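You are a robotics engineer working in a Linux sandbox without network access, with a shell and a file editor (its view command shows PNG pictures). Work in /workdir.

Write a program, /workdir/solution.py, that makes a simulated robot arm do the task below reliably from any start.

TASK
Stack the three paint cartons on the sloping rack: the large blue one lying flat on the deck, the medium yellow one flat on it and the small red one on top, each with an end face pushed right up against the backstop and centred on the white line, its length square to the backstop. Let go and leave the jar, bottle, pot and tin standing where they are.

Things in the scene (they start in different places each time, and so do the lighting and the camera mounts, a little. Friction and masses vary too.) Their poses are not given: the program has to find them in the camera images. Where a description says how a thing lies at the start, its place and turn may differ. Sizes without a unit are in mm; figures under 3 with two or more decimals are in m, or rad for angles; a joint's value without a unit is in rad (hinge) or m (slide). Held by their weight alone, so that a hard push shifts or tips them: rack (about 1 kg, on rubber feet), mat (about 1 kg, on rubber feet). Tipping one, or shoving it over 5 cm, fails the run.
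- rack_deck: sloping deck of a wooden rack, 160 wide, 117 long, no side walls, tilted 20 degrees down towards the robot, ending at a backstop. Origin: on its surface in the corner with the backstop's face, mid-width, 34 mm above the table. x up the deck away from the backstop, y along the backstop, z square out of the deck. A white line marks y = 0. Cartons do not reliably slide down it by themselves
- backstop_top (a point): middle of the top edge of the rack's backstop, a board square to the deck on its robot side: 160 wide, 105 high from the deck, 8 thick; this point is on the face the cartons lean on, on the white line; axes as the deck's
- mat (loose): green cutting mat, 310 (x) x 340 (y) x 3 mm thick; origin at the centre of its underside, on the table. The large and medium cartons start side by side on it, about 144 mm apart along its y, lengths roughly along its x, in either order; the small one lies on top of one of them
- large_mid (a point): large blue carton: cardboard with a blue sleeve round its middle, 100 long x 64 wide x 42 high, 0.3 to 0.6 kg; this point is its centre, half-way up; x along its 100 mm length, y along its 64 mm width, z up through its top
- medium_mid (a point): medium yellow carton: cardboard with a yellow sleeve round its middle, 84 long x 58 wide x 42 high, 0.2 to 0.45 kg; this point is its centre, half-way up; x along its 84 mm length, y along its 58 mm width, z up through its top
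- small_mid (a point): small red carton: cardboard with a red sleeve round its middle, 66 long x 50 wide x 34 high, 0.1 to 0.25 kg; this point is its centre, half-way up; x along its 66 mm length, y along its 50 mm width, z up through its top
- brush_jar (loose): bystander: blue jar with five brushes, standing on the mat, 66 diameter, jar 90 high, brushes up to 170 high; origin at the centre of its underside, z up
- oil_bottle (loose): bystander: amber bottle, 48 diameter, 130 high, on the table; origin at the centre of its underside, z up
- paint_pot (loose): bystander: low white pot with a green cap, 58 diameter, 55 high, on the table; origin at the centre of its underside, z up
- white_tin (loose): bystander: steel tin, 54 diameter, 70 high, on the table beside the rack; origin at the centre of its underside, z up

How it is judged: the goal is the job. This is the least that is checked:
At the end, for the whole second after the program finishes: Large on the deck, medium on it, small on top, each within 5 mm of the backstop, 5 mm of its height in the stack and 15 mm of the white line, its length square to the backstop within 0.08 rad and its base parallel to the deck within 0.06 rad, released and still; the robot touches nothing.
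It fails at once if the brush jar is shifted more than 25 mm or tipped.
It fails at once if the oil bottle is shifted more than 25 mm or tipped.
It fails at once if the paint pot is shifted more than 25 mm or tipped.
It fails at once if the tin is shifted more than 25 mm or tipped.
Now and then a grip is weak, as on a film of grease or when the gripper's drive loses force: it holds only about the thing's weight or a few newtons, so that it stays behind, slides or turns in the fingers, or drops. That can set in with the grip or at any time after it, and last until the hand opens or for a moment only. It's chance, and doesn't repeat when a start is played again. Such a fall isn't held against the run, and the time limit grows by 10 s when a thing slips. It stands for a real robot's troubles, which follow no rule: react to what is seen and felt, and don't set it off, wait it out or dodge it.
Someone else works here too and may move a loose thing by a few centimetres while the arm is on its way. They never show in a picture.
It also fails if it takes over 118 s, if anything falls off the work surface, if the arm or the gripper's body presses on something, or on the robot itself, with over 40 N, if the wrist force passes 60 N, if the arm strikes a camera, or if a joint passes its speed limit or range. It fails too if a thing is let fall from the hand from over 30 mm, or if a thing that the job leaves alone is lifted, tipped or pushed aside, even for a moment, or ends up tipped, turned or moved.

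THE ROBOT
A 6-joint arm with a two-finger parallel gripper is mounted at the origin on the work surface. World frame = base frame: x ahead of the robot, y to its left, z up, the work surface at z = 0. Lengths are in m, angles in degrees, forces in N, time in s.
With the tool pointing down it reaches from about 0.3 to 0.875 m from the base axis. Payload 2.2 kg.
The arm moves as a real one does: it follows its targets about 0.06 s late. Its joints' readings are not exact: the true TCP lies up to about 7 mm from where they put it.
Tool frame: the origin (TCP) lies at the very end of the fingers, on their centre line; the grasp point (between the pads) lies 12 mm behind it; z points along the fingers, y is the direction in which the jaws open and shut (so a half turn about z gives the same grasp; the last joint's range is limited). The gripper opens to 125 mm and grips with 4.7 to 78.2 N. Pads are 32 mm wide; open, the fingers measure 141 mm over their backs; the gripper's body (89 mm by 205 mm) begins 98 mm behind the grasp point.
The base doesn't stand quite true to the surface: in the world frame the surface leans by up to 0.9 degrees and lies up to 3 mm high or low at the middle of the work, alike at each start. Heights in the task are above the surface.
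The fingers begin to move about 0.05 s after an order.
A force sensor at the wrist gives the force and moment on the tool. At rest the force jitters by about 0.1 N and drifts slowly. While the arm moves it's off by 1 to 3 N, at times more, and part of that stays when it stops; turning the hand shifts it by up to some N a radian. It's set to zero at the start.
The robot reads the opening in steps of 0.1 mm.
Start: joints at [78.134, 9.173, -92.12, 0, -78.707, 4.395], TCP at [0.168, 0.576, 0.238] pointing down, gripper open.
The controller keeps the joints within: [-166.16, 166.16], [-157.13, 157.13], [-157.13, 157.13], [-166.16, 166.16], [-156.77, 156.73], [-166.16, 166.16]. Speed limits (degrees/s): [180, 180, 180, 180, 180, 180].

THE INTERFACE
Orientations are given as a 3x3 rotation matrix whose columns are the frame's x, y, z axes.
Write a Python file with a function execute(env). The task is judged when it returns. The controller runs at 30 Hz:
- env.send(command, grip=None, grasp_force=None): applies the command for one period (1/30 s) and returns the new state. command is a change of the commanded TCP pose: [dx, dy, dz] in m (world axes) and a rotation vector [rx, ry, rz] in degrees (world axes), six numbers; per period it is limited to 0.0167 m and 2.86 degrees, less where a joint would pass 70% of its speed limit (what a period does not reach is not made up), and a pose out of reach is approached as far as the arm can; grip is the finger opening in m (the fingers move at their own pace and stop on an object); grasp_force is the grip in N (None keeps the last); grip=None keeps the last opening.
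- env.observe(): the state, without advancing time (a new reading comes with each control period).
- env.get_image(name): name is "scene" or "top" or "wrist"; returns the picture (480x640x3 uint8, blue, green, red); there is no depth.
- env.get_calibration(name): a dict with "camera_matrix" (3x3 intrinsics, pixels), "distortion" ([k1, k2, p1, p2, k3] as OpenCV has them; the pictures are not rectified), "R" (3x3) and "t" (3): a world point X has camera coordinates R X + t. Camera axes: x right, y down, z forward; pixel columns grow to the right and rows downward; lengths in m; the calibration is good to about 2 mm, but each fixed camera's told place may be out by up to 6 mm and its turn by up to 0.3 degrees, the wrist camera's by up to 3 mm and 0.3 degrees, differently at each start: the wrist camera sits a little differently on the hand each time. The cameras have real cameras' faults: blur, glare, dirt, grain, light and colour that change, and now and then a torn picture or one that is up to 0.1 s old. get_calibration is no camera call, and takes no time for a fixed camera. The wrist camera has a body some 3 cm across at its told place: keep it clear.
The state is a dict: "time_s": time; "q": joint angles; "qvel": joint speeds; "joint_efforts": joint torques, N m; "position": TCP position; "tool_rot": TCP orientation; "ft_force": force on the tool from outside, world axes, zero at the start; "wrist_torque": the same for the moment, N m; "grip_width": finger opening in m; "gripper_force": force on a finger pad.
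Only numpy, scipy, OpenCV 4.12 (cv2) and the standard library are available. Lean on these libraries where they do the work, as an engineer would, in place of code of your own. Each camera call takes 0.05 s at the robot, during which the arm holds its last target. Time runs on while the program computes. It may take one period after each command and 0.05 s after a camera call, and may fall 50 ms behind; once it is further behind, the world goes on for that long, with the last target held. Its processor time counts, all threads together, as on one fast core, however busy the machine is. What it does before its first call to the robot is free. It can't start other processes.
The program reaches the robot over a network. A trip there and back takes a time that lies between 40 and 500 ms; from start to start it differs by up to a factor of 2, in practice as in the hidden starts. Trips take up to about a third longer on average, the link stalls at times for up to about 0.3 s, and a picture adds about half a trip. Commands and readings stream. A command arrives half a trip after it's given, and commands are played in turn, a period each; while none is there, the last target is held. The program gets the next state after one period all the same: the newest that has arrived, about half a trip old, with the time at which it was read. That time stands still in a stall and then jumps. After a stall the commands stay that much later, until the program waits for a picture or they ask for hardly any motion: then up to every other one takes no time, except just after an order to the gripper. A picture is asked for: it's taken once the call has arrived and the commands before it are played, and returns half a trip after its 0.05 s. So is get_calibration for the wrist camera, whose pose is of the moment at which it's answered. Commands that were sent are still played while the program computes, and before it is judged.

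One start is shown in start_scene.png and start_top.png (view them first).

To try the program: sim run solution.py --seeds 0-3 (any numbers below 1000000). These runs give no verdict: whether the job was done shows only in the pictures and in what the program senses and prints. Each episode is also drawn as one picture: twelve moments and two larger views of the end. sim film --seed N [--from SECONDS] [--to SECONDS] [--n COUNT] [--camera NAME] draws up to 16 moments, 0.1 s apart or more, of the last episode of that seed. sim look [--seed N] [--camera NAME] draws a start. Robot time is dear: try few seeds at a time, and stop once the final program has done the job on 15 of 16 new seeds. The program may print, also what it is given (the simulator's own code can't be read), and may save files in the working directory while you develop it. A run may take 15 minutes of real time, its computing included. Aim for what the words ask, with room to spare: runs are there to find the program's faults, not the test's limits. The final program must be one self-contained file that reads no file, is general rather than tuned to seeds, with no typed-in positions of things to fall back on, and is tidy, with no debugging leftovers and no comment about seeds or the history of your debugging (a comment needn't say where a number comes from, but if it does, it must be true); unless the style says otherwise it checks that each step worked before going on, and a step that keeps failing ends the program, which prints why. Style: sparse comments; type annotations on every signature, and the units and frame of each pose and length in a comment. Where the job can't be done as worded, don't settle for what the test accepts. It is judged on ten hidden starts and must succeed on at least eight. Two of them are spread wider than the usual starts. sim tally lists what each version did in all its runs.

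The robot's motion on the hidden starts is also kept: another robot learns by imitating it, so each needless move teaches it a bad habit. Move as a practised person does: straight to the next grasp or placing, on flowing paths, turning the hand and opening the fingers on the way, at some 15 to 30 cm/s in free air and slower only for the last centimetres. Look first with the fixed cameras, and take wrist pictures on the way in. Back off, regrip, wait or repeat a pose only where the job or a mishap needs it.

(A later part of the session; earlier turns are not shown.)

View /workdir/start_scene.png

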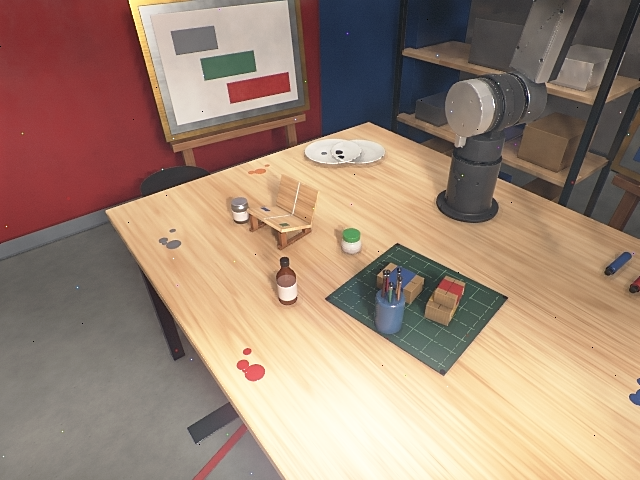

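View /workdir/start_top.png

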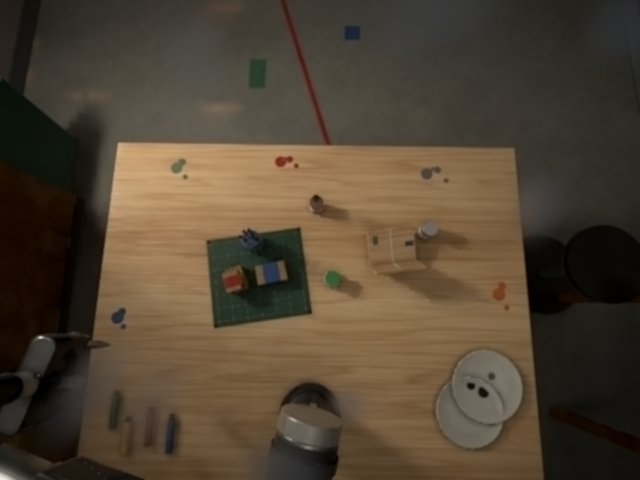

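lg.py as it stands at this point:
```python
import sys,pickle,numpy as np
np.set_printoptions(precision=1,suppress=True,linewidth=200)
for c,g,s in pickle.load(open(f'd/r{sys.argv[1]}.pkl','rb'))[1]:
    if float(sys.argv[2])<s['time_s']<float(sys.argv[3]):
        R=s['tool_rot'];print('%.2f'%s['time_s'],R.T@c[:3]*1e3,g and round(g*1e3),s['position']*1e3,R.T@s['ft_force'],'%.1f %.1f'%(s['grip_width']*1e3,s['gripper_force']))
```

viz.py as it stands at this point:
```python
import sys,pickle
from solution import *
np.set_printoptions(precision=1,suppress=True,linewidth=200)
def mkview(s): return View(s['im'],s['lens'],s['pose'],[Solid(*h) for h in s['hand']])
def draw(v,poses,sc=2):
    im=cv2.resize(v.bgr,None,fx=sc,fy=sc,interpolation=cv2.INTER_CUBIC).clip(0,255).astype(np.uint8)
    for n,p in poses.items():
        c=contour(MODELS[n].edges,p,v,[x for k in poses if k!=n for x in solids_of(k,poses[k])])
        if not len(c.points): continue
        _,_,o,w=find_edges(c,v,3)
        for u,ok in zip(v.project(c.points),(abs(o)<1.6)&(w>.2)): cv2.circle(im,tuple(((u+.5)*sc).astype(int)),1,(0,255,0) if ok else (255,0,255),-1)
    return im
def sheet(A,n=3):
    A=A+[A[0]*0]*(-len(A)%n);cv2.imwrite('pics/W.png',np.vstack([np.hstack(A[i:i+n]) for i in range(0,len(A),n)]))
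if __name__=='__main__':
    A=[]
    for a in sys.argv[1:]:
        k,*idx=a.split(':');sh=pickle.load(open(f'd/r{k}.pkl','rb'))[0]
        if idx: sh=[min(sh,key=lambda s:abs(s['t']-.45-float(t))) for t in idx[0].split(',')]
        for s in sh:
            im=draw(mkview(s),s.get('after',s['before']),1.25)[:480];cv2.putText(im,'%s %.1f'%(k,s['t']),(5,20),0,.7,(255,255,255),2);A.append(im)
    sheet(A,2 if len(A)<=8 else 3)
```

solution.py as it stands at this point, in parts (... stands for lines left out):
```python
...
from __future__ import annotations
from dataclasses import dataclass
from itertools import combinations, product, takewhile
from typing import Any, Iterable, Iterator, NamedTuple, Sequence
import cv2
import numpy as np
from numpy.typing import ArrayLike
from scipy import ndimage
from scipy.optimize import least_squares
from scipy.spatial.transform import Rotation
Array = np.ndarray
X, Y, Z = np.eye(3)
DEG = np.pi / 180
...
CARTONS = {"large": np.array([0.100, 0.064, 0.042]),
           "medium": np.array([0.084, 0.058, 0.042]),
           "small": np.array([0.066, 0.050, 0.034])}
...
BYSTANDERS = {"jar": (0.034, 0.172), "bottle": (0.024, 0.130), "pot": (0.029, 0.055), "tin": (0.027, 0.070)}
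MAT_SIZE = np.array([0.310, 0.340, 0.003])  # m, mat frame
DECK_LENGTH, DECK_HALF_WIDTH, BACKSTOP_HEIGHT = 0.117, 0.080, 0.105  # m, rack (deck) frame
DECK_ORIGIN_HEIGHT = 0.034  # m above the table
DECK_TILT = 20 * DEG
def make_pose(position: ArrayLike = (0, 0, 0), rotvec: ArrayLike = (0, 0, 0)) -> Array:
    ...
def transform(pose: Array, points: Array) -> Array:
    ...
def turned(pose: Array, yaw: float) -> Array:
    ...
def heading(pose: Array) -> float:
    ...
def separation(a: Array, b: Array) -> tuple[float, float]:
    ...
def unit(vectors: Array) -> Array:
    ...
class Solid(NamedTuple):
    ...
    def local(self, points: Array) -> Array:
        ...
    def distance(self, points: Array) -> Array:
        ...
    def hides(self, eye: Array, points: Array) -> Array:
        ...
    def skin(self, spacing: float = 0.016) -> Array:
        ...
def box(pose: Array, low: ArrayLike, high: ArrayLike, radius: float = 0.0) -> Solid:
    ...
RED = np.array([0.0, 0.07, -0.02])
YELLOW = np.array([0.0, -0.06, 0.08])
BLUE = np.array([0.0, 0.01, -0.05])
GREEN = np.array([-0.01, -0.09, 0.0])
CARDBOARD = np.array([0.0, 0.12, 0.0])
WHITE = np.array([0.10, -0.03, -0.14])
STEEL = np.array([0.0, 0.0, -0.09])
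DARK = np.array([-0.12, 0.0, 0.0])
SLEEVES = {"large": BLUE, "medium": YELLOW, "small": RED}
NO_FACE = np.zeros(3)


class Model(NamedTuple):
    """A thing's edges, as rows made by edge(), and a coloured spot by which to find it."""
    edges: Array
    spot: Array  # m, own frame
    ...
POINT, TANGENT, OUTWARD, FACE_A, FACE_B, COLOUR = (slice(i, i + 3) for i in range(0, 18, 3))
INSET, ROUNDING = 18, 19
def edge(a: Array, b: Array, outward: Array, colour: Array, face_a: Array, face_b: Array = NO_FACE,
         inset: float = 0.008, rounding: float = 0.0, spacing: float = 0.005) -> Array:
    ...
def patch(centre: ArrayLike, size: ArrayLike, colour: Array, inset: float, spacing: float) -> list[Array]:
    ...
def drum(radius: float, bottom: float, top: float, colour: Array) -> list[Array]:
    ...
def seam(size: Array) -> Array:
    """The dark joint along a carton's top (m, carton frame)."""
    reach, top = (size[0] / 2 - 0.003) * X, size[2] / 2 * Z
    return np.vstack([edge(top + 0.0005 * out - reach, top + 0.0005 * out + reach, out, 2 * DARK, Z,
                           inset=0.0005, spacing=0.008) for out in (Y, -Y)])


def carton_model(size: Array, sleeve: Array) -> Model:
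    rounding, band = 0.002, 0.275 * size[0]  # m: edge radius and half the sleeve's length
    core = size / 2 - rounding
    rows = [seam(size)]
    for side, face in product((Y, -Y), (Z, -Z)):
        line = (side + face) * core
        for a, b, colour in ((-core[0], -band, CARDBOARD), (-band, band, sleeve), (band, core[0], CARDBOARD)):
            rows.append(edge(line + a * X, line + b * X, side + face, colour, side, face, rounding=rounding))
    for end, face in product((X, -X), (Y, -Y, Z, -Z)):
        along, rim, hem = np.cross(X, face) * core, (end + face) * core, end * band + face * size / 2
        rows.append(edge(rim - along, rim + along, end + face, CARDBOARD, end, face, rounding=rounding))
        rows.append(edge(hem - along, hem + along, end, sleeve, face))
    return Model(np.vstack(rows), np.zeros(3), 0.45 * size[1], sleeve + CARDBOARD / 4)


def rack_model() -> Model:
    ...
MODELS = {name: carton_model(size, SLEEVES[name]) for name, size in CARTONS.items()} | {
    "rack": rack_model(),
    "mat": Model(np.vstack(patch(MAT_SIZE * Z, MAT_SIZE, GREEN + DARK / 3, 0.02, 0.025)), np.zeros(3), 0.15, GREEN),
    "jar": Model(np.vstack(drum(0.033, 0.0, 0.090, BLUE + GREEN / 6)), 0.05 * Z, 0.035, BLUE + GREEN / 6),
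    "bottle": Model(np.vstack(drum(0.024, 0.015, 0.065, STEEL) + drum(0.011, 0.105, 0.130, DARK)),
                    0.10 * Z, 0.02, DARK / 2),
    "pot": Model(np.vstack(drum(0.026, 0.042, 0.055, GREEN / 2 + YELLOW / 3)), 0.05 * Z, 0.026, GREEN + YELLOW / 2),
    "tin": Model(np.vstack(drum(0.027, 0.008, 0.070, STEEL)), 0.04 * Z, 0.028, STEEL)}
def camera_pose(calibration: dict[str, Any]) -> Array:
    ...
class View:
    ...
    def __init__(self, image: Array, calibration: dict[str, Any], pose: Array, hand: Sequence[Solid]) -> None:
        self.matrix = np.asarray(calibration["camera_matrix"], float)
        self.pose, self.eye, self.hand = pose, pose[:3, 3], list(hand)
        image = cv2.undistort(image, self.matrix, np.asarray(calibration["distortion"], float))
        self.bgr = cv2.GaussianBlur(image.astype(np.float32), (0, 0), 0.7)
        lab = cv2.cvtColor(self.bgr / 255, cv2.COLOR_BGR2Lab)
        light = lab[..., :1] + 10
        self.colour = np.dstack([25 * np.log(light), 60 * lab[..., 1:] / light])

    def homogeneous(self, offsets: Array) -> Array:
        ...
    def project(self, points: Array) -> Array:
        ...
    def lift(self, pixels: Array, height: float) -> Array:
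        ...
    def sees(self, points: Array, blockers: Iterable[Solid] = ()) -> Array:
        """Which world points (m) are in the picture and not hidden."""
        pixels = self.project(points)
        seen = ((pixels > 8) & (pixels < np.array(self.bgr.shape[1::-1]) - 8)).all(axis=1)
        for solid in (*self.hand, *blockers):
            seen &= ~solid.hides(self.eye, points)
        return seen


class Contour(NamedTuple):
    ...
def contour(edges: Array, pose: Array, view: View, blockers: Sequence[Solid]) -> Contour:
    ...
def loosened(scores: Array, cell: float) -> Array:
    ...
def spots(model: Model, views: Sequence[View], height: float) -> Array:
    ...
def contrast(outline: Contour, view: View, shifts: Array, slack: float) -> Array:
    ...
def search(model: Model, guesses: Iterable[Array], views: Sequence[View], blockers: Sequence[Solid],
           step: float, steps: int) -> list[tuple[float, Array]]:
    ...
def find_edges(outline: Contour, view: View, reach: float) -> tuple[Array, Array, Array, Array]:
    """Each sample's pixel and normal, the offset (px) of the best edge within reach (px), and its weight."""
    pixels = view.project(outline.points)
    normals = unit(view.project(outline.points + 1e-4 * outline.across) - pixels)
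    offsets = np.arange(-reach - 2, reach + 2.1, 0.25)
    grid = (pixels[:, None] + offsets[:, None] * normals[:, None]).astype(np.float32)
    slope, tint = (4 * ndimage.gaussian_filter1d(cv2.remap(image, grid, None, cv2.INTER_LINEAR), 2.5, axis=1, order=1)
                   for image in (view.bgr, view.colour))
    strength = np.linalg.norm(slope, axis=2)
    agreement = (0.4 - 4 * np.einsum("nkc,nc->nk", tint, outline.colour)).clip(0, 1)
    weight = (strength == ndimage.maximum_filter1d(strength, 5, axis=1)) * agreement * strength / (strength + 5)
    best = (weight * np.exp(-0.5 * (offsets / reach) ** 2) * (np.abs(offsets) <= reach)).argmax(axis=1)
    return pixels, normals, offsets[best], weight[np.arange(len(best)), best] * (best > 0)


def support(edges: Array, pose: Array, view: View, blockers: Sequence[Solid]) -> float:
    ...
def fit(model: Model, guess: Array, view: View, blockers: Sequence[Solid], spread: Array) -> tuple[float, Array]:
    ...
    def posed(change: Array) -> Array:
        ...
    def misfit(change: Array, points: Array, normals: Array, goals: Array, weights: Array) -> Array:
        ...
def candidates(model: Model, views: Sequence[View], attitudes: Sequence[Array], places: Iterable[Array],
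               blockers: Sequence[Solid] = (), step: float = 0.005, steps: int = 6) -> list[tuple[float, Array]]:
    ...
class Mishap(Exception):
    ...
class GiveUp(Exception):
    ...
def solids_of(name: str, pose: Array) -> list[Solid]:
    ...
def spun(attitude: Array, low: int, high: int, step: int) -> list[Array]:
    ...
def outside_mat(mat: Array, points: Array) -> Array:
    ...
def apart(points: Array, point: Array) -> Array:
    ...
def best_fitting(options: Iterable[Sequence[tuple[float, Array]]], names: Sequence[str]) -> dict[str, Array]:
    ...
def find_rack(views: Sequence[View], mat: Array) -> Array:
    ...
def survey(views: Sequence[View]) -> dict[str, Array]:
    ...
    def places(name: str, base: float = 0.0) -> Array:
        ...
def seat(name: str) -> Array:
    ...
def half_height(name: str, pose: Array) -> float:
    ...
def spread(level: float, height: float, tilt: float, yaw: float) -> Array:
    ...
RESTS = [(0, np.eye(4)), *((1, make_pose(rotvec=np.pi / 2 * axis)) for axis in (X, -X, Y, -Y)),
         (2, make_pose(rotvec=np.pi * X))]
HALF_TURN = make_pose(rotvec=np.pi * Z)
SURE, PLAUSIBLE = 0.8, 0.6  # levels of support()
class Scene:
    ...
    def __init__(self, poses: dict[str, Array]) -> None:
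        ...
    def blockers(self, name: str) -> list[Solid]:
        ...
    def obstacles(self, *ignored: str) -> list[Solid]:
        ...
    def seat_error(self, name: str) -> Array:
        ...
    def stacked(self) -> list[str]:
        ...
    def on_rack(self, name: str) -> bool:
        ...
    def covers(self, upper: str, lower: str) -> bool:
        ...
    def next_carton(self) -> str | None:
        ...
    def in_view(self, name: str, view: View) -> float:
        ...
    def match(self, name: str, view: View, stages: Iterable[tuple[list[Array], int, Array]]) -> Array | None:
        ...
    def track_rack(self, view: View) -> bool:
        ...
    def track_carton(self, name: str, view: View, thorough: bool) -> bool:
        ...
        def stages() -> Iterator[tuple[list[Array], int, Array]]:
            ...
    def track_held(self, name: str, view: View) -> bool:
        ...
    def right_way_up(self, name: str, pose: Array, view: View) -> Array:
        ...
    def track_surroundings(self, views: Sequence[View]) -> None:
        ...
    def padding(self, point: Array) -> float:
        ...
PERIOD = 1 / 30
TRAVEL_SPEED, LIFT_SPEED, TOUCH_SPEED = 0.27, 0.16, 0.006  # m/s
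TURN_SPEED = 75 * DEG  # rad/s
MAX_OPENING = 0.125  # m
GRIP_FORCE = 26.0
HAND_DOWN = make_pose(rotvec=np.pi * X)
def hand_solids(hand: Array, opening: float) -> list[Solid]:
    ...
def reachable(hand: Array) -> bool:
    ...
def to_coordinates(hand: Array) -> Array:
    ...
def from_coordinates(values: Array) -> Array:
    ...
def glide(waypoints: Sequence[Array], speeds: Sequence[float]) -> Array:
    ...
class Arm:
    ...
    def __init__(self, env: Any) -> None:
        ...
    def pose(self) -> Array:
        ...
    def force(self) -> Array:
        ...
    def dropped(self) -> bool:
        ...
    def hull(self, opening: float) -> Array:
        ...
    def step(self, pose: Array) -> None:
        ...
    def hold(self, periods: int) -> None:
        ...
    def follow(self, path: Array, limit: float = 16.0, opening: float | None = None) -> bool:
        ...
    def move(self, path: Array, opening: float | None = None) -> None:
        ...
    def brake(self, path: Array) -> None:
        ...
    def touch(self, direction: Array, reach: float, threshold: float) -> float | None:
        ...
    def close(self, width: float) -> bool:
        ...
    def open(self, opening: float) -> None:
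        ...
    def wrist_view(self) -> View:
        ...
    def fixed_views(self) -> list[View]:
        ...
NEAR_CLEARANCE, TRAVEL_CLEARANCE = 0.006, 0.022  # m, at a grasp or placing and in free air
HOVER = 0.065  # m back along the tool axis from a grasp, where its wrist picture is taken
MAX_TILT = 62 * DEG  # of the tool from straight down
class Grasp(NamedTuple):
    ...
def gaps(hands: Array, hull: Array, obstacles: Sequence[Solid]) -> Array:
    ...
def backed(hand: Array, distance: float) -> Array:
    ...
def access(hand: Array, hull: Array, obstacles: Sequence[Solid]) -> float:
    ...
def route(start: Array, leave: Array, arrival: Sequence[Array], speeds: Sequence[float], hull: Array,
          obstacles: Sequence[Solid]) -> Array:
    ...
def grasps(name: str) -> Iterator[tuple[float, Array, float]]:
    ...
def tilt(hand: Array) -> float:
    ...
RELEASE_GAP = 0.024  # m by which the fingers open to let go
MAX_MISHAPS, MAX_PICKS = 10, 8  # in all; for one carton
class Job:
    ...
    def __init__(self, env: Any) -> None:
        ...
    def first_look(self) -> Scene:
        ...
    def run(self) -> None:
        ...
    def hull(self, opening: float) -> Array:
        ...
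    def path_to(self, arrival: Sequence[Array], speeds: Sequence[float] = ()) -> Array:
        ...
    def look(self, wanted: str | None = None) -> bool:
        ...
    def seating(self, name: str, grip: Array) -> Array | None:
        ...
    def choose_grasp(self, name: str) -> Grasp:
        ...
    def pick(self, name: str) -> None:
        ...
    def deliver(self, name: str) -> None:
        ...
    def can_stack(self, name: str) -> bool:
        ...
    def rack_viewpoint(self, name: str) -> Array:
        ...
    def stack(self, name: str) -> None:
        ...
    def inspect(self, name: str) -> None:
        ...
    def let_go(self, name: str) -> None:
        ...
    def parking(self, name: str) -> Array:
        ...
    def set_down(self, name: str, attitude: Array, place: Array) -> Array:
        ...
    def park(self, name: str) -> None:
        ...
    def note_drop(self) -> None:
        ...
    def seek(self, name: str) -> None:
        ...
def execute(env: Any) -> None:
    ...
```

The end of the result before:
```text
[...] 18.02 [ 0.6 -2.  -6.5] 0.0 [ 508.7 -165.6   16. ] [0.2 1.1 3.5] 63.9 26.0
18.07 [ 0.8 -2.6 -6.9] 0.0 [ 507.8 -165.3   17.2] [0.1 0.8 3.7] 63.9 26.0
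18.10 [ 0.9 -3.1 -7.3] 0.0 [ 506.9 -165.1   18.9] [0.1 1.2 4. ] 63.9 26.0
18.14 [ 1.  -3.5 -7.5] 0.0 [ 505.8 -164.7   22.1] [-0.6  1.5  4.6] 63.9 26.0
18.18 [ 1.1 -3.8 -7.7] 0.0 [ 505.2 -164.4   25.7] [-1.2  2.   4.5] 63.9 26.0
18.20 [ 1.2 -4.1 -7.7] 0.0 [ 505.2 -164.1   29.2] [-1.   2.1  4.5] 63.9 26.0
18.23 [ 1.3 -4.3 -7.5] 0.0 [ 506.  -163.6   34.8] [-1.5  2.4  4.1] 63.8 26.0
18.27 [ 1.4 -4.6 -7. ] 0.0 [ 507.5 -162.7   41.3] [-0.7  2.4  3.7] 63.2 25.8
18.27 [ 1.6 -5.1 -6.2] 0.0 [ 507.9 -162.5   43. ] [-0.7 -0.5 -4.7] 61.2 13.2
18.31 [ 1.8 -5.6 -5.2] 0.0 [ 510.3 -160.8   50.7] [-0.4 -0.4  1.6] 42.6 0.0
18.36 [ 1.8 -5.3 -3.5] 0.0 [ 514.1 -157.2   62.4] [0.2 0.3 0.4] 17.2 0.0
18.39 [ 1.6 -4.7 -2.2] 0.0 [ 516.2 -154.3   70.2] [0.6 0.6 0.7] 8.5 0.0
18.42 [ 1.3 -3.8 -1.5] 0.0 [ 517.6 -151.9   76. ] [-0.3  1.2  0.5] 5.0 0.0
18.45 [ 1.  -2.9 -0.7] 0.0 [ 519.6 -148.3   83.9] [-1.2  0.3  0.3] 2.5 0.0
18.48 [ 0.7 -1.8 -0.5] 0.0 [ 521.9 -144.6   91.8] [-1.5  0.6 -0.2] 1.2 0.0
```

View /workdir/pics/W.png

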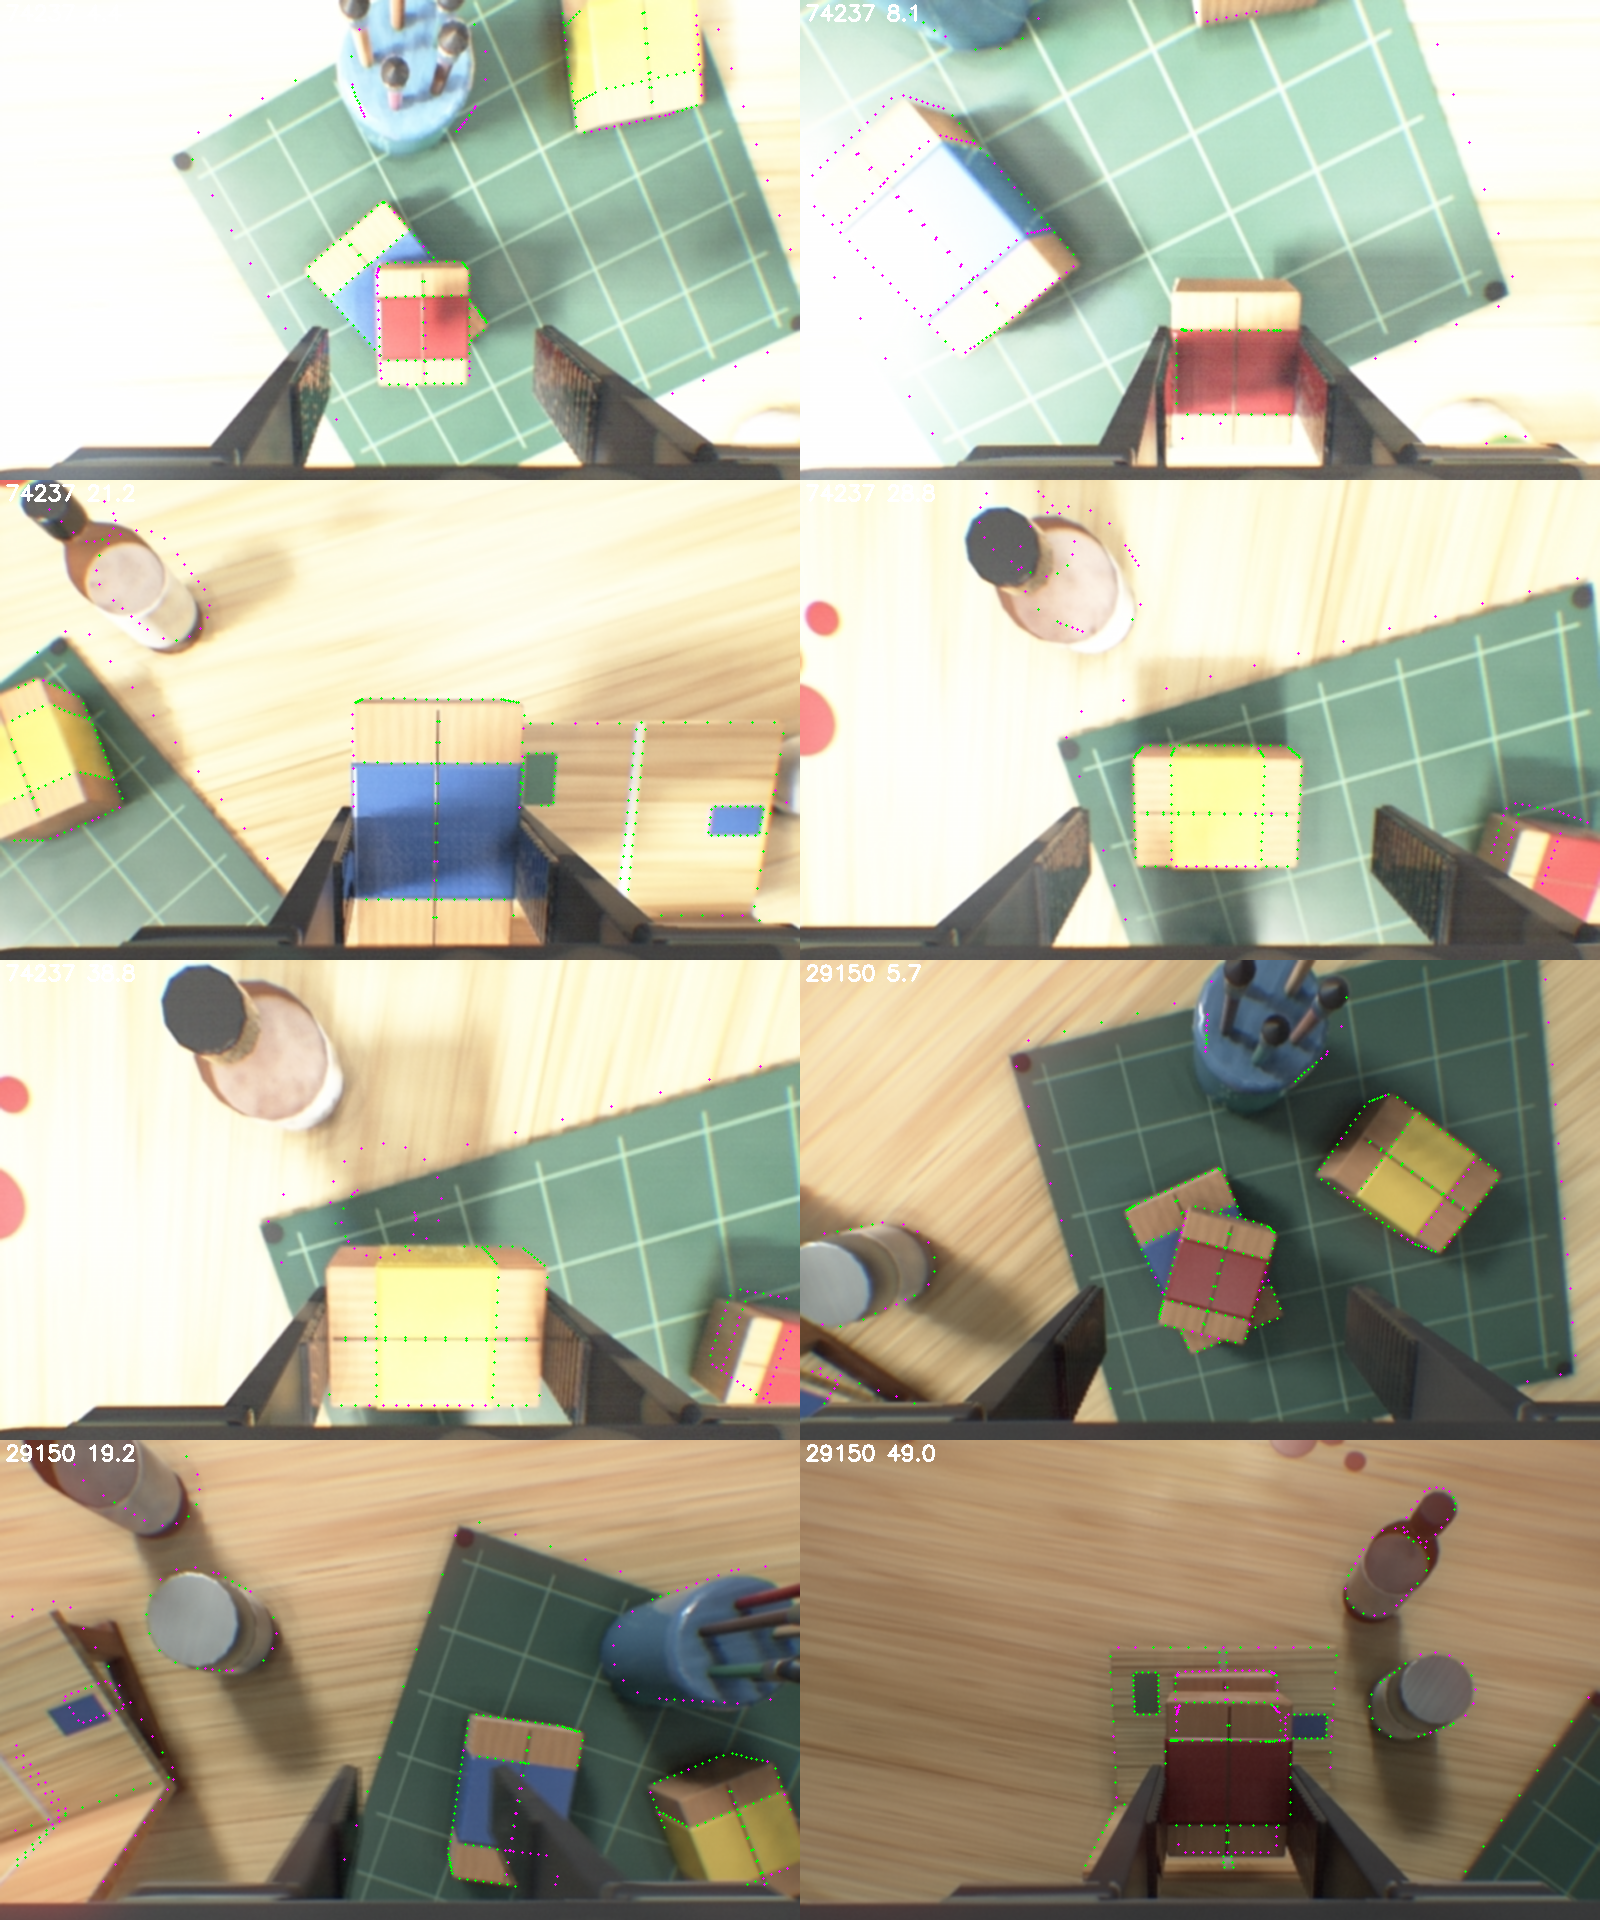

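```bash
cd /workdir; cat > cal.py <<'E'
from viz import *
import glob,solution
for f in sorted(glob.glob('d/r*.pkl')):
  for s in pickle.load(open(f,'rb'))[0]:
    if 'after' not in s: continue
    v=mkview(s)
    for n in CARTONS:
        P=s['after'];p=P[n];m=MODELS[n];bl=[x for k in P if k!=n for x in solids_of(k,P[k])]
        if support(m.edges,p,v,bl)<.7 or contour(m.edges,p,v,bl).share<.55: continue
        E=m.edges;card=(E[:,COLOUR]==CARDBOARD).all(1);sl=(E[:,COLOUR]==SLEEVES[n]).all(1);al=abs(E[:,3])>.9
        o=''
        for g,k in(('side',card&al),('end',card&~al),('slside',sl&al),('hem',sl&~al)):
            c=contour(E[k],p,v,bl)
            if len(c.points)<3: continue
            _,_,off,w=find_edges(c,v,3);mm=np.linalg.norm(c.points-v.eye,axis=1)/.388
            o+=' %s %5.2f (w%.2f)'%(g,(off*mm*w).sum()/w.sum(),w.mean())
        print(f[3:8],'%5.1f %6s'%(s['t'],n),'H' if s['held']==n else ' ',o,' bottom %.1f'%((p[2,3]-CARTONS[n][2]/2)*1e3),'rackz %.1f'%(P['rack'][2,3]*1e3-34))
E
python3 cal.py
```

```text
29150   5.7  large    side  0.06 (w0.81) end  0.01 (w0.86) slside -0.36 (w0.57) hem -0.15 (w0.78)  bottom 3.9 rackz 0.0
29150   5.7 medium    side -0.36 (w0.59) end -0.21 (w0.55) slside  0.48 (w0.70) hem -0.89 (w0.80)  bottom 3.2 rackz 0.0
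29150   5.7  small    side -0.04 (w0.63) end -0.09 (w0.65) slside  0.45 (w0.52) hem  0.06 (w0.86)  bottom 46.0 rackz 0.0
29150   9.6  small H  side -0.22 (w0.66) end -0.14 (w0.63) slside -0.17 (w0.48) hem  0.20 (w0.65)  bottom 45.5 rackz 0.0
29150  15.9  large    side  0.21 (w0.80) end  0.09 (w0.87) slside -0.21 (w0.78) hem -0.17 (w0.84)  bottom 3.5 rackz 0.0
29150  15.9 medium    side -0.37 (w0.74) end -0.15 (w0.54) slside  0.80 (w0.75) hem -0.53 (w0.73)  bottom 3.5 rackz 0.0
29150  19.2  large    side  0.10 (w0.74) end  0.01 (w0.85) slside -0.09 (w0.60) hem -0.20 (w0.57)  bottom 3.8 rackz 0.0
29150  19.2 medium    side -0.36 (w0.66) end -0.28 (w0.53) slside  0.94 (w0.54) hem -0.32 (w0.76)  bottom 3.0 rackz 0.0
29150  24.2  large    side  0.18 (w0.73) end  0.01 (w0.82) slside -0.41 (w0.65) hem -0.16 (w0.67)  bottom 3.9 rackz 0.0
29150  24.2 medium    side  0.09 (w0.56) end -0.18 (w0.60) slside  0.78 (w0.64) hem -0.60 (w0.77)  bottom 2.9 rackz 0.0
29150  28.1  large H  side -0.18 (w0.84) end -0.49 (w0.37) slside  0.20 (w0.69) hem  0.03 (w0.82)  bottom 121.4 rackz -1.8
29150  35.3 medium    side -0.21 (w0.84) end -0.19 (w0.72) slside  0.34 (w0.89) hem -0.03 (w0.68)  bottom 5.4 rackz -1.8
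29150  39.5  large    side  0.12 (w0.69) end -0.18 (w0.38) slside  0.70 (w0.76) hem -0.27 (w0.67)  bottom 51.2 rackz -3.2
29150  39.5 medium H  side  0.21 (w0.81) end -0.21 (w0.44) slside  0.07 (w0.71) hem -0.34 (w0.66)  bottom 137.6 rackz -3.2
29150  45.2  small    side  0.05 (w0.51) end -0.10 (w0.46) slside  0.30 (w0.71) hem -0.21 (w0.64)  bottom 2.5 rackz -3.2
29150  49.0  small H  side -0.06 (w0.88) end  0.03 (w0.81) slside -0.04 (w0.88)  bottom 161.0 rackz -2.0
29150  51.1  small H  side  0.00 (w0.88) end  0.12 (w0.83) slside  0.00 (w0.88)  bottom 61.9 rackz -2.0
29150  61.5  small    side  0.04 (w0.35) end -0.13 (w0.41) slside  0.18 (w0.62) hem -0.27 (w0.58)  bottom 2.7 rackz -2.0
29150  65.8  small H  side -0.10 (w0.64) end  0.04 (w0.48) slside  0.20 (w0.43) hem -0.09 (w0.84)  bottom 176.3 rackz -2.3
74237   4.4  large    side -0.03 (w0.69) end  0.11 (w0.87) slside -0.15 (w0.70) hem -0.57 (w0.85)  bottom 6.6 rackz 0.0
74237   4.4 medium    side  0.22 (w0.52) end -1.56 (w0.68) slside  1.21 (w0.71) hem  0.26 (w0.61)  bottom 3.6 rackz 0.0
74237   4.4  small    side -0.14 (w0.60) end  0.38 (w0.75) slside -0.61 (w0.85) hem -0.10 (w0.90)  bottom 44.7 rackz 0.0
74237   8.1  small H  side  0.29 (w0.91) end  0.18 (w0.85) slside  0.27 (w0.91)  bottom 35.4 rackz 0.0
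74237  17.0  large    side  0.21 (w0.61) end  0.01 (w0.86) slside  0.14 (w0.77) hem -0.35 (w0.87)  bottom 7.0 rackz 0.0
74237  21.2  large H  side -0.25 (w0.47) end -0.02 (w0.84) slside  0.23 (w0.81) hem  0.00 (w0.90)  bottom 103.6 rackz -4.5
74237  21.2 medium    side -0.74 (w0.79) end  0.39 (w0.70) slside -0.01 (w0.53) hem -0.32 (w0.61)  bottom 3.5 rackz -4.5
74237  28.8 medium    side  0.12 (w0.80) end  0.03 (w0.82) slside  0.67 (w0.77) hem -0.27 (w0.64)  bottom 9.0 rackz -4.5
74237  31.6 medium H  side  0.22 (w0.69) end -0.04 (w0.77) slside  0.97 (w0.86) hem -0.30 (w0.61)  bottom 51.4 rackz -4.5
74237  36.0 medium    side  0.15 (w0.81) end  0.02 (w0.82) slside  0.74 (w0.77) hem -0.28 (w0.68)  bottom 6.5 rackz -4.5
74237  38.8 medium H  side  0.32 (w0.65) end  0.13 (w0.74) slside  1.01 (w0.37) hem -0.24 (w0.66)  bottom 51.5 rackz -4.5
```

```bash
cd /workdir; cat > ed.py <<'E'
s=open('solution.py').read()
def rep(a,b):
    global s
    assert s.count(a)==1,(s.count(a),a);s=s.replace(a,b)
def between(a,b,t):
    global s
    assert s.count(a)==1,(s.count(a),a);i=s.index(a);j=s.index(b,i);s=s[:i]+t+s[j:]
def save(): open('solution.py','w').write(s)
E
python3 - <<'E'
from ed import *
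between("        self.bgr = cv2.Gaussian","        light = lab","""        image = image.astype(np.float32) / 255
        self.linear = cv2.GaussianBlur(cv2.pow(image, 2.2), (0, 0), 0.7)  # blur shifts no edge in linear light
        lab = cv2.cvtColor(cv2.GaussianBlur(image, (0, 0), 0.7), cv2.COLOR_BGR2Lab)
""")
rep("self.bgr.shape","self.linear.shape")
between("    slope, tint = (4 *","    agreement =","""    light, colour = (cv2.remap(image, grid, None, cv2.INTER_LINEAR) for image in (view.linear, view.colour))
    light *= 120 / np.sqrt(light.mean(axis=1, keepdims=True) + 0.003)  # about grey levels
    slope, tint = (4 * ndimage.gaussian_filter1d(profile, 2.5, axis=1, order=1) for profile in (light, colour))
    strength = np.linalg.norm(slope, axis=2)
""")
rep("(size[0] / 2 - 0.003) * X, size[2] / 2 * Z","(size[0] / 2 - 0.003) * X, (size[2] / 2 + SLEEVE_THICKNESS) * Z")
rep("NO_FACE = np","SLEEVE_THICKNESS = 0.0005  # m\nNO_FACE = np")
between("        for a, b, colour in ((-core[0]","    for end, face in","""        for a, b, colour, radius in ((-core[0], -band, CARDBOARD, rounding), (band, core[0], CARDBOARD, rounding),
                                     (-band, band, sleeve, rounding + SLEEVE_THICKNESS)):
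            rows.append(edge(line + a * X, line + b * X, side + face, colour, side, face, rounding=radius))
""")
rep("""        along, rim, hem = np.cross(X, face) * core, (end + face) * core, end * band + face * size / 2
""","""        along, rim = np.cross(X, face) * core, (end + face) * core
        hem = end * band + face * (size / 2 + SLEEVE_THICKNESS / 2)
""")
save()
E
sed -i 's/cv2.resize(v.bgr,/cv2.resize(v.linear**(1\/2.2)*255,/' viz.py
sed -i 's/^        E=m.edges;/        q,p=fit(m,p,v,bl,spread(8,20,.7,6));print("%.2f"%q,end=" ")\n        E=m.edges;/' cal.py; python3 cal.py
```

```text
0.91 29150   5.7  large    side  0.03 (w0.76) end  0.02 (w0.85) slside -1.03 (w0.53) hem  0.03 (w0.75)  bottom 2.6 rackz 0.0
0.84 29150   5.7 medium    side -0.08 (w0.54) end -0.06 (w0.43) slside  0.31 (w0.63) hem -0.65 (w0.79)  bottom -1.6 rackz 0.0
0.83 29150   5.7  small    side -0.46 (w0.54) end -0.08 (w0.62) slside -0.06 (w0.42) hem  0.22 (w0.84)  bottom 44.5 rackz 0.0
0.85 29150   9.6  small H  side -0.24 (w0.64) end -0.15 (w0.60) slside -0.90 (w0.34) hem  0.22 (w0.61)  bottom 46.0 rackz 0.0
0.94 29150  15.9  large    side  0.15 (w0.70) end  0.03 (w0.80) slside -1.01 (w0.77) hem  0.10 (w0.82)  bottom 2.4 rackz 0.0
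0.79 29150  15.9 medium    side -0.33 (w0.70) end -0.04 (w0.39) slside  0.16 (w0.68) hem -0.53 (w0.73)  bottom 1.8 rackz 0.0
0.76 29150  19.2  large    side  0.03 (w0.72) end  0.03 (w0.78) slside -0.55 (w0.58) hem  0.15 (w0.55)  bottom 2.9 rackz 0.0
0.77 29150  24.2  large    side  0.16 (w0.68) end -0.03 (w0.74) slside -1.28 (w0.64) hem  0.10 (w0.66)  bottom 3.1 rackz 0.0
0.85 29150  24.2 medium    side  0.28 (w0.53) end -0.10 (w0.45) slside  0.36 (w0.56) hem -0.48 (w0.77)  bottom -0.8 rackz 0.0
0.82 29150  28.1  large H  side -0.09 (w0.83) end -0.37 (w0.36) slside -0.31 (w0.59) hem  0.01 (w0.80)  bottom 121.2 rackz -1.8
0.85 29150  35.3 medium    side -0.06 (w0.82) end -0.19 (w0.62) slside -0.11 (w0.87) hem -0.29 (w0.70)  bottom 3.0 rackz -1.8
0.85 29150  39.5  large    side  0.15 (w0.66) end -0.36 (w0.36) slside  0.27 (w0.72) hem -0.06 (w0.63)  bottom 52.0 rackz -3.2
0.92 29150  39.5 medium H  side  0.36 (w0.80) end -0.10 (w0.44) slside -0.50 (w0.66) hem -0.19 (w0.64)  bottom 136.9 rackz -3.2
0.89 29150  45.2  small    side  0.15 (w0.48) end  0.02 (w0.42) slside -0.06 (w0.66) hem -0.07 (w0.59)  bottom 2.3 rackz -3.2
0.96 29150  49.0  small H  side  0.15 (w0.89) end  0.14 (w0.75) slside -0.39 (w0.89)  bottom 160.3 rackz -2.0
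0.96 29150  51.1  small H  side  0.20 (w0.88) end  0.06 (w0.74) slside -0.30 (w0.88)  bottom 61.3 rackz -2.0
0.79 29150  61.5  small    side  0.09 (w0.32) end  0.05 (w0.36) slside -0.04 (w0.56) hem -0.11 (w0.51)  bottom 1.5 rackz -2.0
0.81 29150  65.8  small H  side -0.04 (w0.62) end  0.09 (w0.45) slside -0.27 (w0.28) hem -0.06 (w0.81)  bottom 176.0 rackz -2.3
0.88 74237   4.4  large    side  0.06 (w0.58) end  0.06 (w0.85) slside -0.51 (w0.66) hem -0.43 (w0.85)  bottom 5.7 rackz 0.0
0.72 74237   4.4 medium    side  0.58 (w0.52) end -1.42 (w0.64) slside  0.39 (w0.63) hem  0.28 (w0.61)  bottom 3.2 rackz 0.0
0.81 74237   4.4  small    side  0.04 (w0.62) end  0.16 (w0.73) slside  0.16 (w0.47) hem -0.15 (w0.89)  bottom 45.9 rackz 0.0
1.00 74237   8.1  small H  side  0.04 (w0.91) end  0.06 (w0.84) slside -0.44 (w0.91)  bottom 36.5 rackz 0.0
0.94 74237  17.0  large    side  0.26 (w0.52) end  0.15 (w0.85) slside -0.32 (w0.66) hem -0.15 (w0.87)  bottom 5.8 rackz 0.0
0.90 74237  21.2  large H  side -0.26 (w0.47) end -0.01 (w0.84) slside  0.17 (w0.64) hem  0.01 (w0.90)  bottom 103.7 rackz -4.5
0.86 74237  21.2 medium    side -0.62 (w0.77) end  0.60 (w0.61) slside -0.57 (w0.43) hem -0.20 (w0.59)  bottom 1.6 rackz -4.5
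0.97 74237  28.8 medium    side  0.07 (w0.74) end  0.06 (w0.77) slside  0.03 (w0.72) hem -0.23 (w0.62)  bottom 8.6 rackz -4.5
0.95 74237  31.6 medium H  side  0.22 (w0.66) end -0.01 (w0.75) slside  0.40 (w0.85) hem -0.32 (w0.60)  bottom 51.3 rackz -4.5
0.97 74237  36.0 medium    side  0.08 (w0.75) end  0.03 (w0.75) slside  0.11 (w0.71) hem -0.25 (w0.66)  bottom 6.1 rackz -4.5
0.97 74237  38.8 medium H  side  0.31 (w0.64) end  0.16 (w0.73) hem -0.17 (w0.63)  bottom 51.1 rackz -4.5
```

```bash
cd /workdir; cat > ca.py <<'E'
from viz import *
import glob
def ca(im):
    im=cv2.GaussianBlur(im[:400].astype(np.float32),(0,0),1);g=lambda a:cv2.Sobel(a,-1,1,0)[20:-20,20:-20]
    out=[]
    for c in (0,2):
        ks=np.arange(-.012,.0121,.0005);r=[]
        for k in ks:
            a=g(cv2.warpAffine(im[...,c],cv2.getRotationMatrix2D((319.5,239.5),0,1+k),(640,400),flags=cv2.INTER_CUBIC));b=g(im[...,1]);r.append((a*b).sum()/np.sqrt((a*a).sum()*(b*b).sum()))
        out.append(round(ks[np.argmax(r)]*100,2))
    return out
for f in sorted(glob.glob('d/p*.pkl'))[:8]:
    o=pickle.load(open(f,'rb'));print(*[np.array(ca(o[n][0]))*10 for n in('wrist','scene','top')])
log,sh=pickle.load(open('d/w1.pkl','rb'))
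def V(i):
    _,im,c,s=sh[i];h=make_pose(s['position']);h[:3,:3]=s['tool_rot'];cam=camera_pose(c)
    return View(im,c,cam,[Solid(p,x+.002) for p,x,_ in hand_solids(h,s['grip_width'])[:2]]+[box(cam,(-0.1, 0.0148, 0.049), (0.1, 0.1, 0.05))]),h
def F(n,g,i,bl=[]):
    v,h=V(i);g=search(MODELS[n],spun(g,-6,7,3),[v],bl,.003,8)[0][1];q,p=fit(MODELS[n],g,v,bl,spread(8,20,.7,6));print(i,n,'%.2f'%q,p[:3,3]*1e3,'tool',(np.linalg.inv(h)@p)[:3,3]*1e3);return p
for i in (6,7,8,9): F('medium',make_pose((.474,-.295,.024),.29*Z),i)
r=turned(make_pose((.532,.133,.033),-DECK_TILT*Y),.21)
for i in (3,4): F('rack',r,i)
for i in (10,11,12,14,15): c=F('medium',V(i)[1]@make_pose(-.015*Z)@HAND_DOWN,i);R=F('rack',r,i,solids_of('medium',c));print('   rel',(np.linalg.inv(R)@c)[:3,3]*1e3)
for i in (16,17): c=F('medium',r@make_pose((.042,0,.021)),i);R=F('rack',r,i,solids_of('medium',c));print('   rel',(np.linalg.inv(R)@c)[:3,3]*1e3)
E
python3 ca.py
```

```text
[ 2. -2.] [0.5 0. ] [0. 0.]
[ 1.5 -1.5] [0.5 0. ] [0. 0.]
[ 2.  -2.5] [0.5 0. ] [0. 0.]
[ 1.5 -2. ] [0.5 0. ] [0. 0.]
[ 1.5 -2. ] [0.5 0. ] [0. 0.]
[ 1.5 -2. ] [0. 0.] [0. 0.]
[ 2. -2.] [0.5 0. ] [0. 0.]
[ 2.5 -2.5] [0.5 0. ] [0. 0.]
6 medium 0.82 [ 470.2 -295.4   22.7] tool [  1.    5.7 116.4]
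7 medium 0.87 [ 470.4 -295.8   23.6] tool [ 2.1  5.7 65.6]
8 medium 0.91 [ 470.5 -295.9   23.8] tool [ 6.2  1.5 -7.6]
9 medium 0.81 [ 470.5 -291.6   22.9] tool [ 7.2 -2.6 -6.7]
3 rack 1.00 [531.3 133.1  31.8] tool [-92.5  10.7 208. ]
4 rack 1.00 [532.  133.   33.6] tool [-68.6   9.2 118.8]
10 medium 0.83 [535.2  27.9 196.9] tool [ 6.1 -2.2 -5.9]
10 rack 0.99 [530.2 133.9  33.9] tool [ -42.9 -108.   149.8]
   rel [  39.  -105.2  158.9]
11 medium 0.88 [555.   98.2 166.7] tool [ 6.2 -2.3 -6.2]
11 rack 0.95 [528.4 136.5  32.9] tool [-61.1 -44.  111.3]
   rel [ 64.  -43.1 118.8]
12 medium 0.92 [575.2 148.1 136.8] tool [ 6.1 -2.2 -6. ]
12 rack 0.97 [531.5 132.7  33.7] tool [-73.1   6.8  74.1]
   rel [78.5  5.5 81.2]
14 medium 0.90 [596.1 150.8  79.5] tool [ 6.  -2.1 -5.8]
14 rack 1.00 [531.6 132.5  33.5] tool [-72.4   6.9  13.7]
   rel [78.6  3.9 20.3]
15 medium 0.85 [559.5 146.7  71.1] tool [ 6.7 -2.6 -8.2]
15 rack 1.00 [529.9 132.8  34.2] tool [-35.9   7.   14.8]
   rel [42.6  7.4 23.8]
16 medium 0.73 [559.6 146.7  67.7] tool [ 9.8 -3.1 -6.3]
16 rack 1.00 [530.7 133.   33.6] tool [-30.9   6.4  14.7]
   rel [40.9  7.3 21.5]
17 medium 0.92 [560.5 147.7  63.5] tool [ 7.9 -4.1 87.9]
17 rack 1.00 [530.9 133.4  33.3] tool [-32.1   5.9 104.9]
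   rel [40.3  7.7 17.5]
```

```bash
cd /workdir; cat > st.py <<'E'
from viz import *
import glob
for f in sorted(glob.glob('d/r*.pkl')):
  sh,log,_=pickle.load(open(f,'rb'));T=np.array([l[2]['time_s'] for l in log])
  for s in sh:
    i=np.searchsorted(T,s['t']+.001)
    if i+5>len(T) or 'after' not in s: continue
    o=''
    v=mkview(s);P=s['after'];bl=[x for k in P if k!='rack' for x in solids_of(k,P[k])]
    if contour(MODELS['rack'].edges,P['rack'],v,bl).share>.4:
        for tl in (.05,.6,3):
            q,p=fit(MODELS['rack'],turned(make_pose(P['rack'][:3,3],-DECK_TILT*Y),heading(P['rack'])),v,bl,spread(8,20,tl,6));o+=' %.2f %s'%(q,transform(p,np.array([.05,0,0]))*1e3)
    print(f[3:8],'%.1f'%s['t'],s['held'],[(log[j][2]['position']-s['tool'][:3,3])*1e3 for j in (i,i+4)],o)
E
python3 st.py; python3 lg.py 29150 40.5 42.3
```

```text
29150 5.7 None [array([ 1.1, -0.1,  0.7]), array([ 1.2, -0.1,  0.8])] 
29150 9.6 small [array([-0. , -0.1, -0.1]), array([-0.1, -0.3, -0.5])] 
29150 15.9 None [array([-0.4,  0. , -0.3]), array([-0. , -0.1, -0. ])] 
29150 19.2 None [array([ 0.1, -0.5,  0. ]), array([ 0.1, -0.5,  0. ])]  0.48 [579.2 140.9  50.5] 0.48 [579.3 141.3  49.9] 0.48 [579.6 141.   48.4]
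29150 24.2 None [array([ 0.1, -0.4, -0. ]), array([ 0.1, -0.6, -0.1])]  0.47 [579.2 139.9  51.8] 0.47 [579.3 140.   51.4] 0.42 [580.  139.1  50.2]
29150 28.1 large [array([ 0.3, -0.3,  0.1]), array([ 0.4, -0.5,  0.1])]  1.00 [576.  143.6  50.9] 1.00 [576.1 143.8  50.4] 1.00 [576.2 144.2  49.2]
29150 35.3 None [array([-0.1, -0.2,  0.1]), array([-0. , -0.3,  0.1])] 
29150 39.5 medium [array([0.6, 0.4, 0.4]), array([0.7, 0.6, 0.4])] 
29150 45.2 None [array([-0.4, -0.1, -0.2]), array([-0.3, -0. , -0.1])] 
29150 49.0 small [array([ 0.3,  0. , -0.2]), array([ 0.3,  0. , -0.2])]  0.86 [577.3 143.4  50.1] 0.86 [577.4 143.4  50.2] 0.89 [577.4 143.5  50.2]
29150 51.1 small [array([-0.1,  0. , -0. ]), array([-0.1,  0.1, -0.1])] 
29150 61.5 None [array([-0.1,  0.3, -0. ]), array([-0.1,  0.3,  0. ])] 
29150 65.8 small [array([ 0.2, -0. , -0. ]), array([ 0.2, -0. , -0.1])]  1.00 [577.  143.3  49.8] 1.00 [577.  143.3  49.9] 1.00 [577.1 143.3  49.5]
74237 4.4 None [array([0.3, 0.7, 0.4]), array([0.3, 0.7, 0.2])] 
74237 8.1 small [array([-0.7,  0.1, -0.6]), array([-0.7,  0.1, -0.6])] 
74237 17.0 None [array([-0.3,  0. , -0.1]), array([-0.2,  0.3,  0.1])] 
74237 21.2 large [array([ 0.2,  0.2, -0.2]), array([ 0.3,  0.3, -0.5])]  1.00 [ 477.  -195.8   45.6] 1.00 [ 476.9 -196.3   44.6] 1.00 [ 477.  -197.8   41.7]
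74237 28.8 None [array([-0.,  0., -0.]), array([-0.,  0., -0.])] 
74237 31.6 medium [array([-0.5, -0.1, -0.7]), array([-0.3,  0. , -0.5])] 
74237 36.0 None [array([ 0.1,  0. , -0.1]), array([ 0. ,  0. , -0.2])] 
74237 38.8 medium [array([-0.5, -0.6, -0.7]), array([-0.6, -0.6, -0.8])] 
40.52 [-1.5 -0.3  2.3] 0.0 [573.5 101.7 144.8] [-2.4 -0.4  4.5] 57.8 26.0
40.54 [-1.4 -0.1  2.2] 0.0 [572.3 106.  144.3] [-2.8 -0.4  4.3] 57.8 26.0
40.58 [-1.3 -0.   1.9] 0.0 [570.1 114.2 143.2] [-2.8 -1.   4.5] 57.8 26.0
40.62 [-1.1 -0.   1.6] 0.0 [567.6 123.4 141.6] [-2.3 -1.2  4.2] 57.8 26.0
40.65 [-1.  -0.   1.4] 0.0 [565.8 129.5 140.1] [-2.4 -1.6  4.1] 57.8 26.0
40.67 [-0.8 -0.   1.2] 0.0 [564.6 133.3 138.8] [-2.3 -1.7  4.1] 57.8 26.0
40.71 [-0.8 -0.   1.1] 0.0 [563.3 137.2 136.9] [-2.6 -1.9  3.6] 57.8 26.0
40.74 [-0.7 -0.   1. ] 0.0 [562.3 139.8 134.6] [-1.7 -2.3  3.5] 57.8 26.0
40.79 [-0.7 -0.   0.9] 0.0 [561.1 141.3 130.4] [-1.  -1.9  3.3] 57.8 26.0
40.83 [-0.7 -0.   0.9] 0.0 [560.1 141.  127.1] [-1.1 -0.9  3.4] 57.8 26.0
40.86 [-0.6 -0.   0.9] 0.0 [559.  140.1 123.7] [-2.   0.   3.8] 57.8 26.0
40.89 [-0.6 -0.   0.8] 0.0 [557.7 139.3 120.3] [-2.7  0.4  4.4] 57.8 26.0
40.92 [-0.5 -0.   0.7] 0.0 [556.6 139.  117.5] [-2.9 -0.1  4.3] 57.8 26.0
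40.96 [-0.4 -0.   0.6] 0.0 [555.9 138.7 115.2] [-2.9 -0.2  4.3] 57.8 26.0
40.99 [-0.3 -0.   0.4] 0.0 [555.6 138.4 113.6] [-2.6  0.3  4.1] 57.8 26.0
41.02 [-0.2 -0.   0.3] 0.0 [555.6 138.2 112.5] [-2.2  0.2  4.1] 57.8 26.0
41.06 [-0.1 -0.   0.2] 0.0 [555.8 138.1 111.7] [-1.9 -0.1  3.8] 57.8 26.0
41.09 [-0.1 -0.   0.1] 0.0 [555.9 138.1 111. ] [-1.7  0.1  3.7] 57.8 26.0
41.12 [-0. -0.  0.] 0.0 [555.9 138.1 110.2] [-1.3  0.3  3.6] 57.8 26.0
41.16 [-0. -0.  0.] 0.0 [555.7 138.  109.2] [-1.5  0.1  3.6] 57.8 26.0
41.19 [-0. -0.  0.] 0.0 [555.4 137.9 108.2] [-1.7  0.2  3.9] 57.8 26.0
41.23 [-0.2  0.  -0. ] 0.0 [554.9 137.7 107.1] [-2.1  0.4  3.9] 57.8 26.0
41.26 [-0.2  0.  -0. ] 0.0 [554.4 137.5 106.1] [-2.2  0.4  4. ] 57.8 26.0
41.29 [-0.2  0.  -0. ] 0.0 [554.1 137.4 105.3] [-1.9  0.2  4. ] 57.8 26.0
41.33 [-0.2  0.  -0. ] 0.0 [553.8 137.3 104.7] [-2.3  0.1  3.9] 57.8 26.0
41.36 [-0.2  0.  -0. ] 0.0 [553.7 137.3 104.4] [-2.3  0.1  2.8] 57.8 26.0
41.39 [-0.2  0.  -0. ] 0.0 [553.8 137.3 104.4] [-2.6  0.   2.3] 57.8 26.0
41.42 [-0.2  0.  -0. ] 0.0 [553.9 137.3 104.5] [-2.2  0.2  2.3] 57.8 26.0
41.46 [-0.2  0.  -0. ] 0.0 [553.9 137.3 104.4] [-2.3  0.   1.5] 57.8 26.0
41.46 [-0.2  0.  -0. ] 0.0 [553.9 137.3 104.4] [-2.3  0.   1.5] 57.8 26.0
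41.46 [-0.2  0.  -0. ] 0.0 [553.9 137.3 104.4] [-2.3  0.   1.5] 57.8 26.0
41.46 [0. 0. 0.] 0.0 [553.9 137.3 104.4] [-2.3  0.   1.5] 57.8 26.0
41.59 [0. 0. 0.] 0.0 [553.9 137.2 104.4] [-1.6 -0.4 -0.1] 57.8 26.0
41.62 [-0.2  0.  -0. ] 0.0 [553.8 137.2 104.4] [-1.3 -0.4  0.2] 57.8 26.0
41.66 [-0.2  0.  -0. ] 0.0 [553.8 137.2 104.4] [-1.2 -0.6  0.6] 57.8 26.0
41.69 [-0.2  0.  -0. ] 0.0 [553.8 137.2 104.4] [-1.  -0.5  0.6] 57.8 26.0
41.73 [-0.2  0.  -0. ] 0.0 [553.8 137.2 104.4] [-0.7 -0.6  0.6] 57.8 26.0
41.76 [-0.2  0.  -0. ] 0.0 [553.7 137.2 104.4] [-0.4 -0.5  0.9] 57.8 26.0
41.79 [ 1.4 -0.   0. ] 0.0 [553.4 137.1 104.3] [-0.7 -0.2  0.6] 57.8 26.0
41.83 [ 1.4 -0.   0. ] 0.0 [553.1 136.9 104.1] [-0.7  0.   0.2] 57.8 26.0
41.86 [ 1.4 -0.   0. ] 0.0 [552.9 136.8 104.1] [-0.8  0.1  0.7] 57.8 26.0
41.89 [-0.  -0.   0.2] 0.0 [552.8 136.8 104. ] [-0.7 -0.1  0.4] 57.8 26.0
41.92 [-0.  -0.   0.2] 0.0 [552.7 136.7 104. ] [-0.2 -0.2  0.5] 57.8 26.0
41.95 [-0.  -0.   0.2] 0.0 [552.5 136.6 103.9] [-0.5  0.1  0.8] 57.8 26.0
41.98 [-0.  -0.   0.2] 0.0 [552.1 136.6 103.7] [-0.5  0.2  0.2] 57.8 26.0
42.01 [-0.  -0.   0.2] 0.0 [552.  136.6 103.7] [-0.3  0.2  0.3] 57.8 26.0
42.03 [-0.  -0.   0.2] 0.0 [551.8 136.5 103.6] [-0.6  0.3  0.7] 57.8 26.0
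42.07 [-0.  -0.   0.2] 0.0 [551.8 136.6 103.5] [-0.7  0.5 -0.7] 57.8 26.0
42.12 [ 0.  -0.   0.2] 0.0 [552.1 136.6 103.4] [-3.7  0.2 -4.6] 57.8 26.0
42.16 [ 0.  -0.   0.2] 0.0 [552.2 136.6 103.3] [-5.6 -0.5 -8.5] 57.8 26.0
42.19 [-0.   0.  -0.6] 0.0 [552.2 136.6 103.3] [ -6.6  -0.5 -11.3] 57.8 26.0
42.23 [-0.   0.  -0.6] 0.0 [552.2 136.6 103.3] [ -7.3  -0.6 -13.9] 57.8 26.0
42.25 [-0.   0.  -0.6] 0.0 [552.3 136.6 103.2] [ -7.6  -0.9 -15.5] 57.8 26.0
42.28 [0. 0. 0.] 82 [552.3 136.6 103.2] [ -7.8  -0.8 -16.8] 57.8 26.0
```

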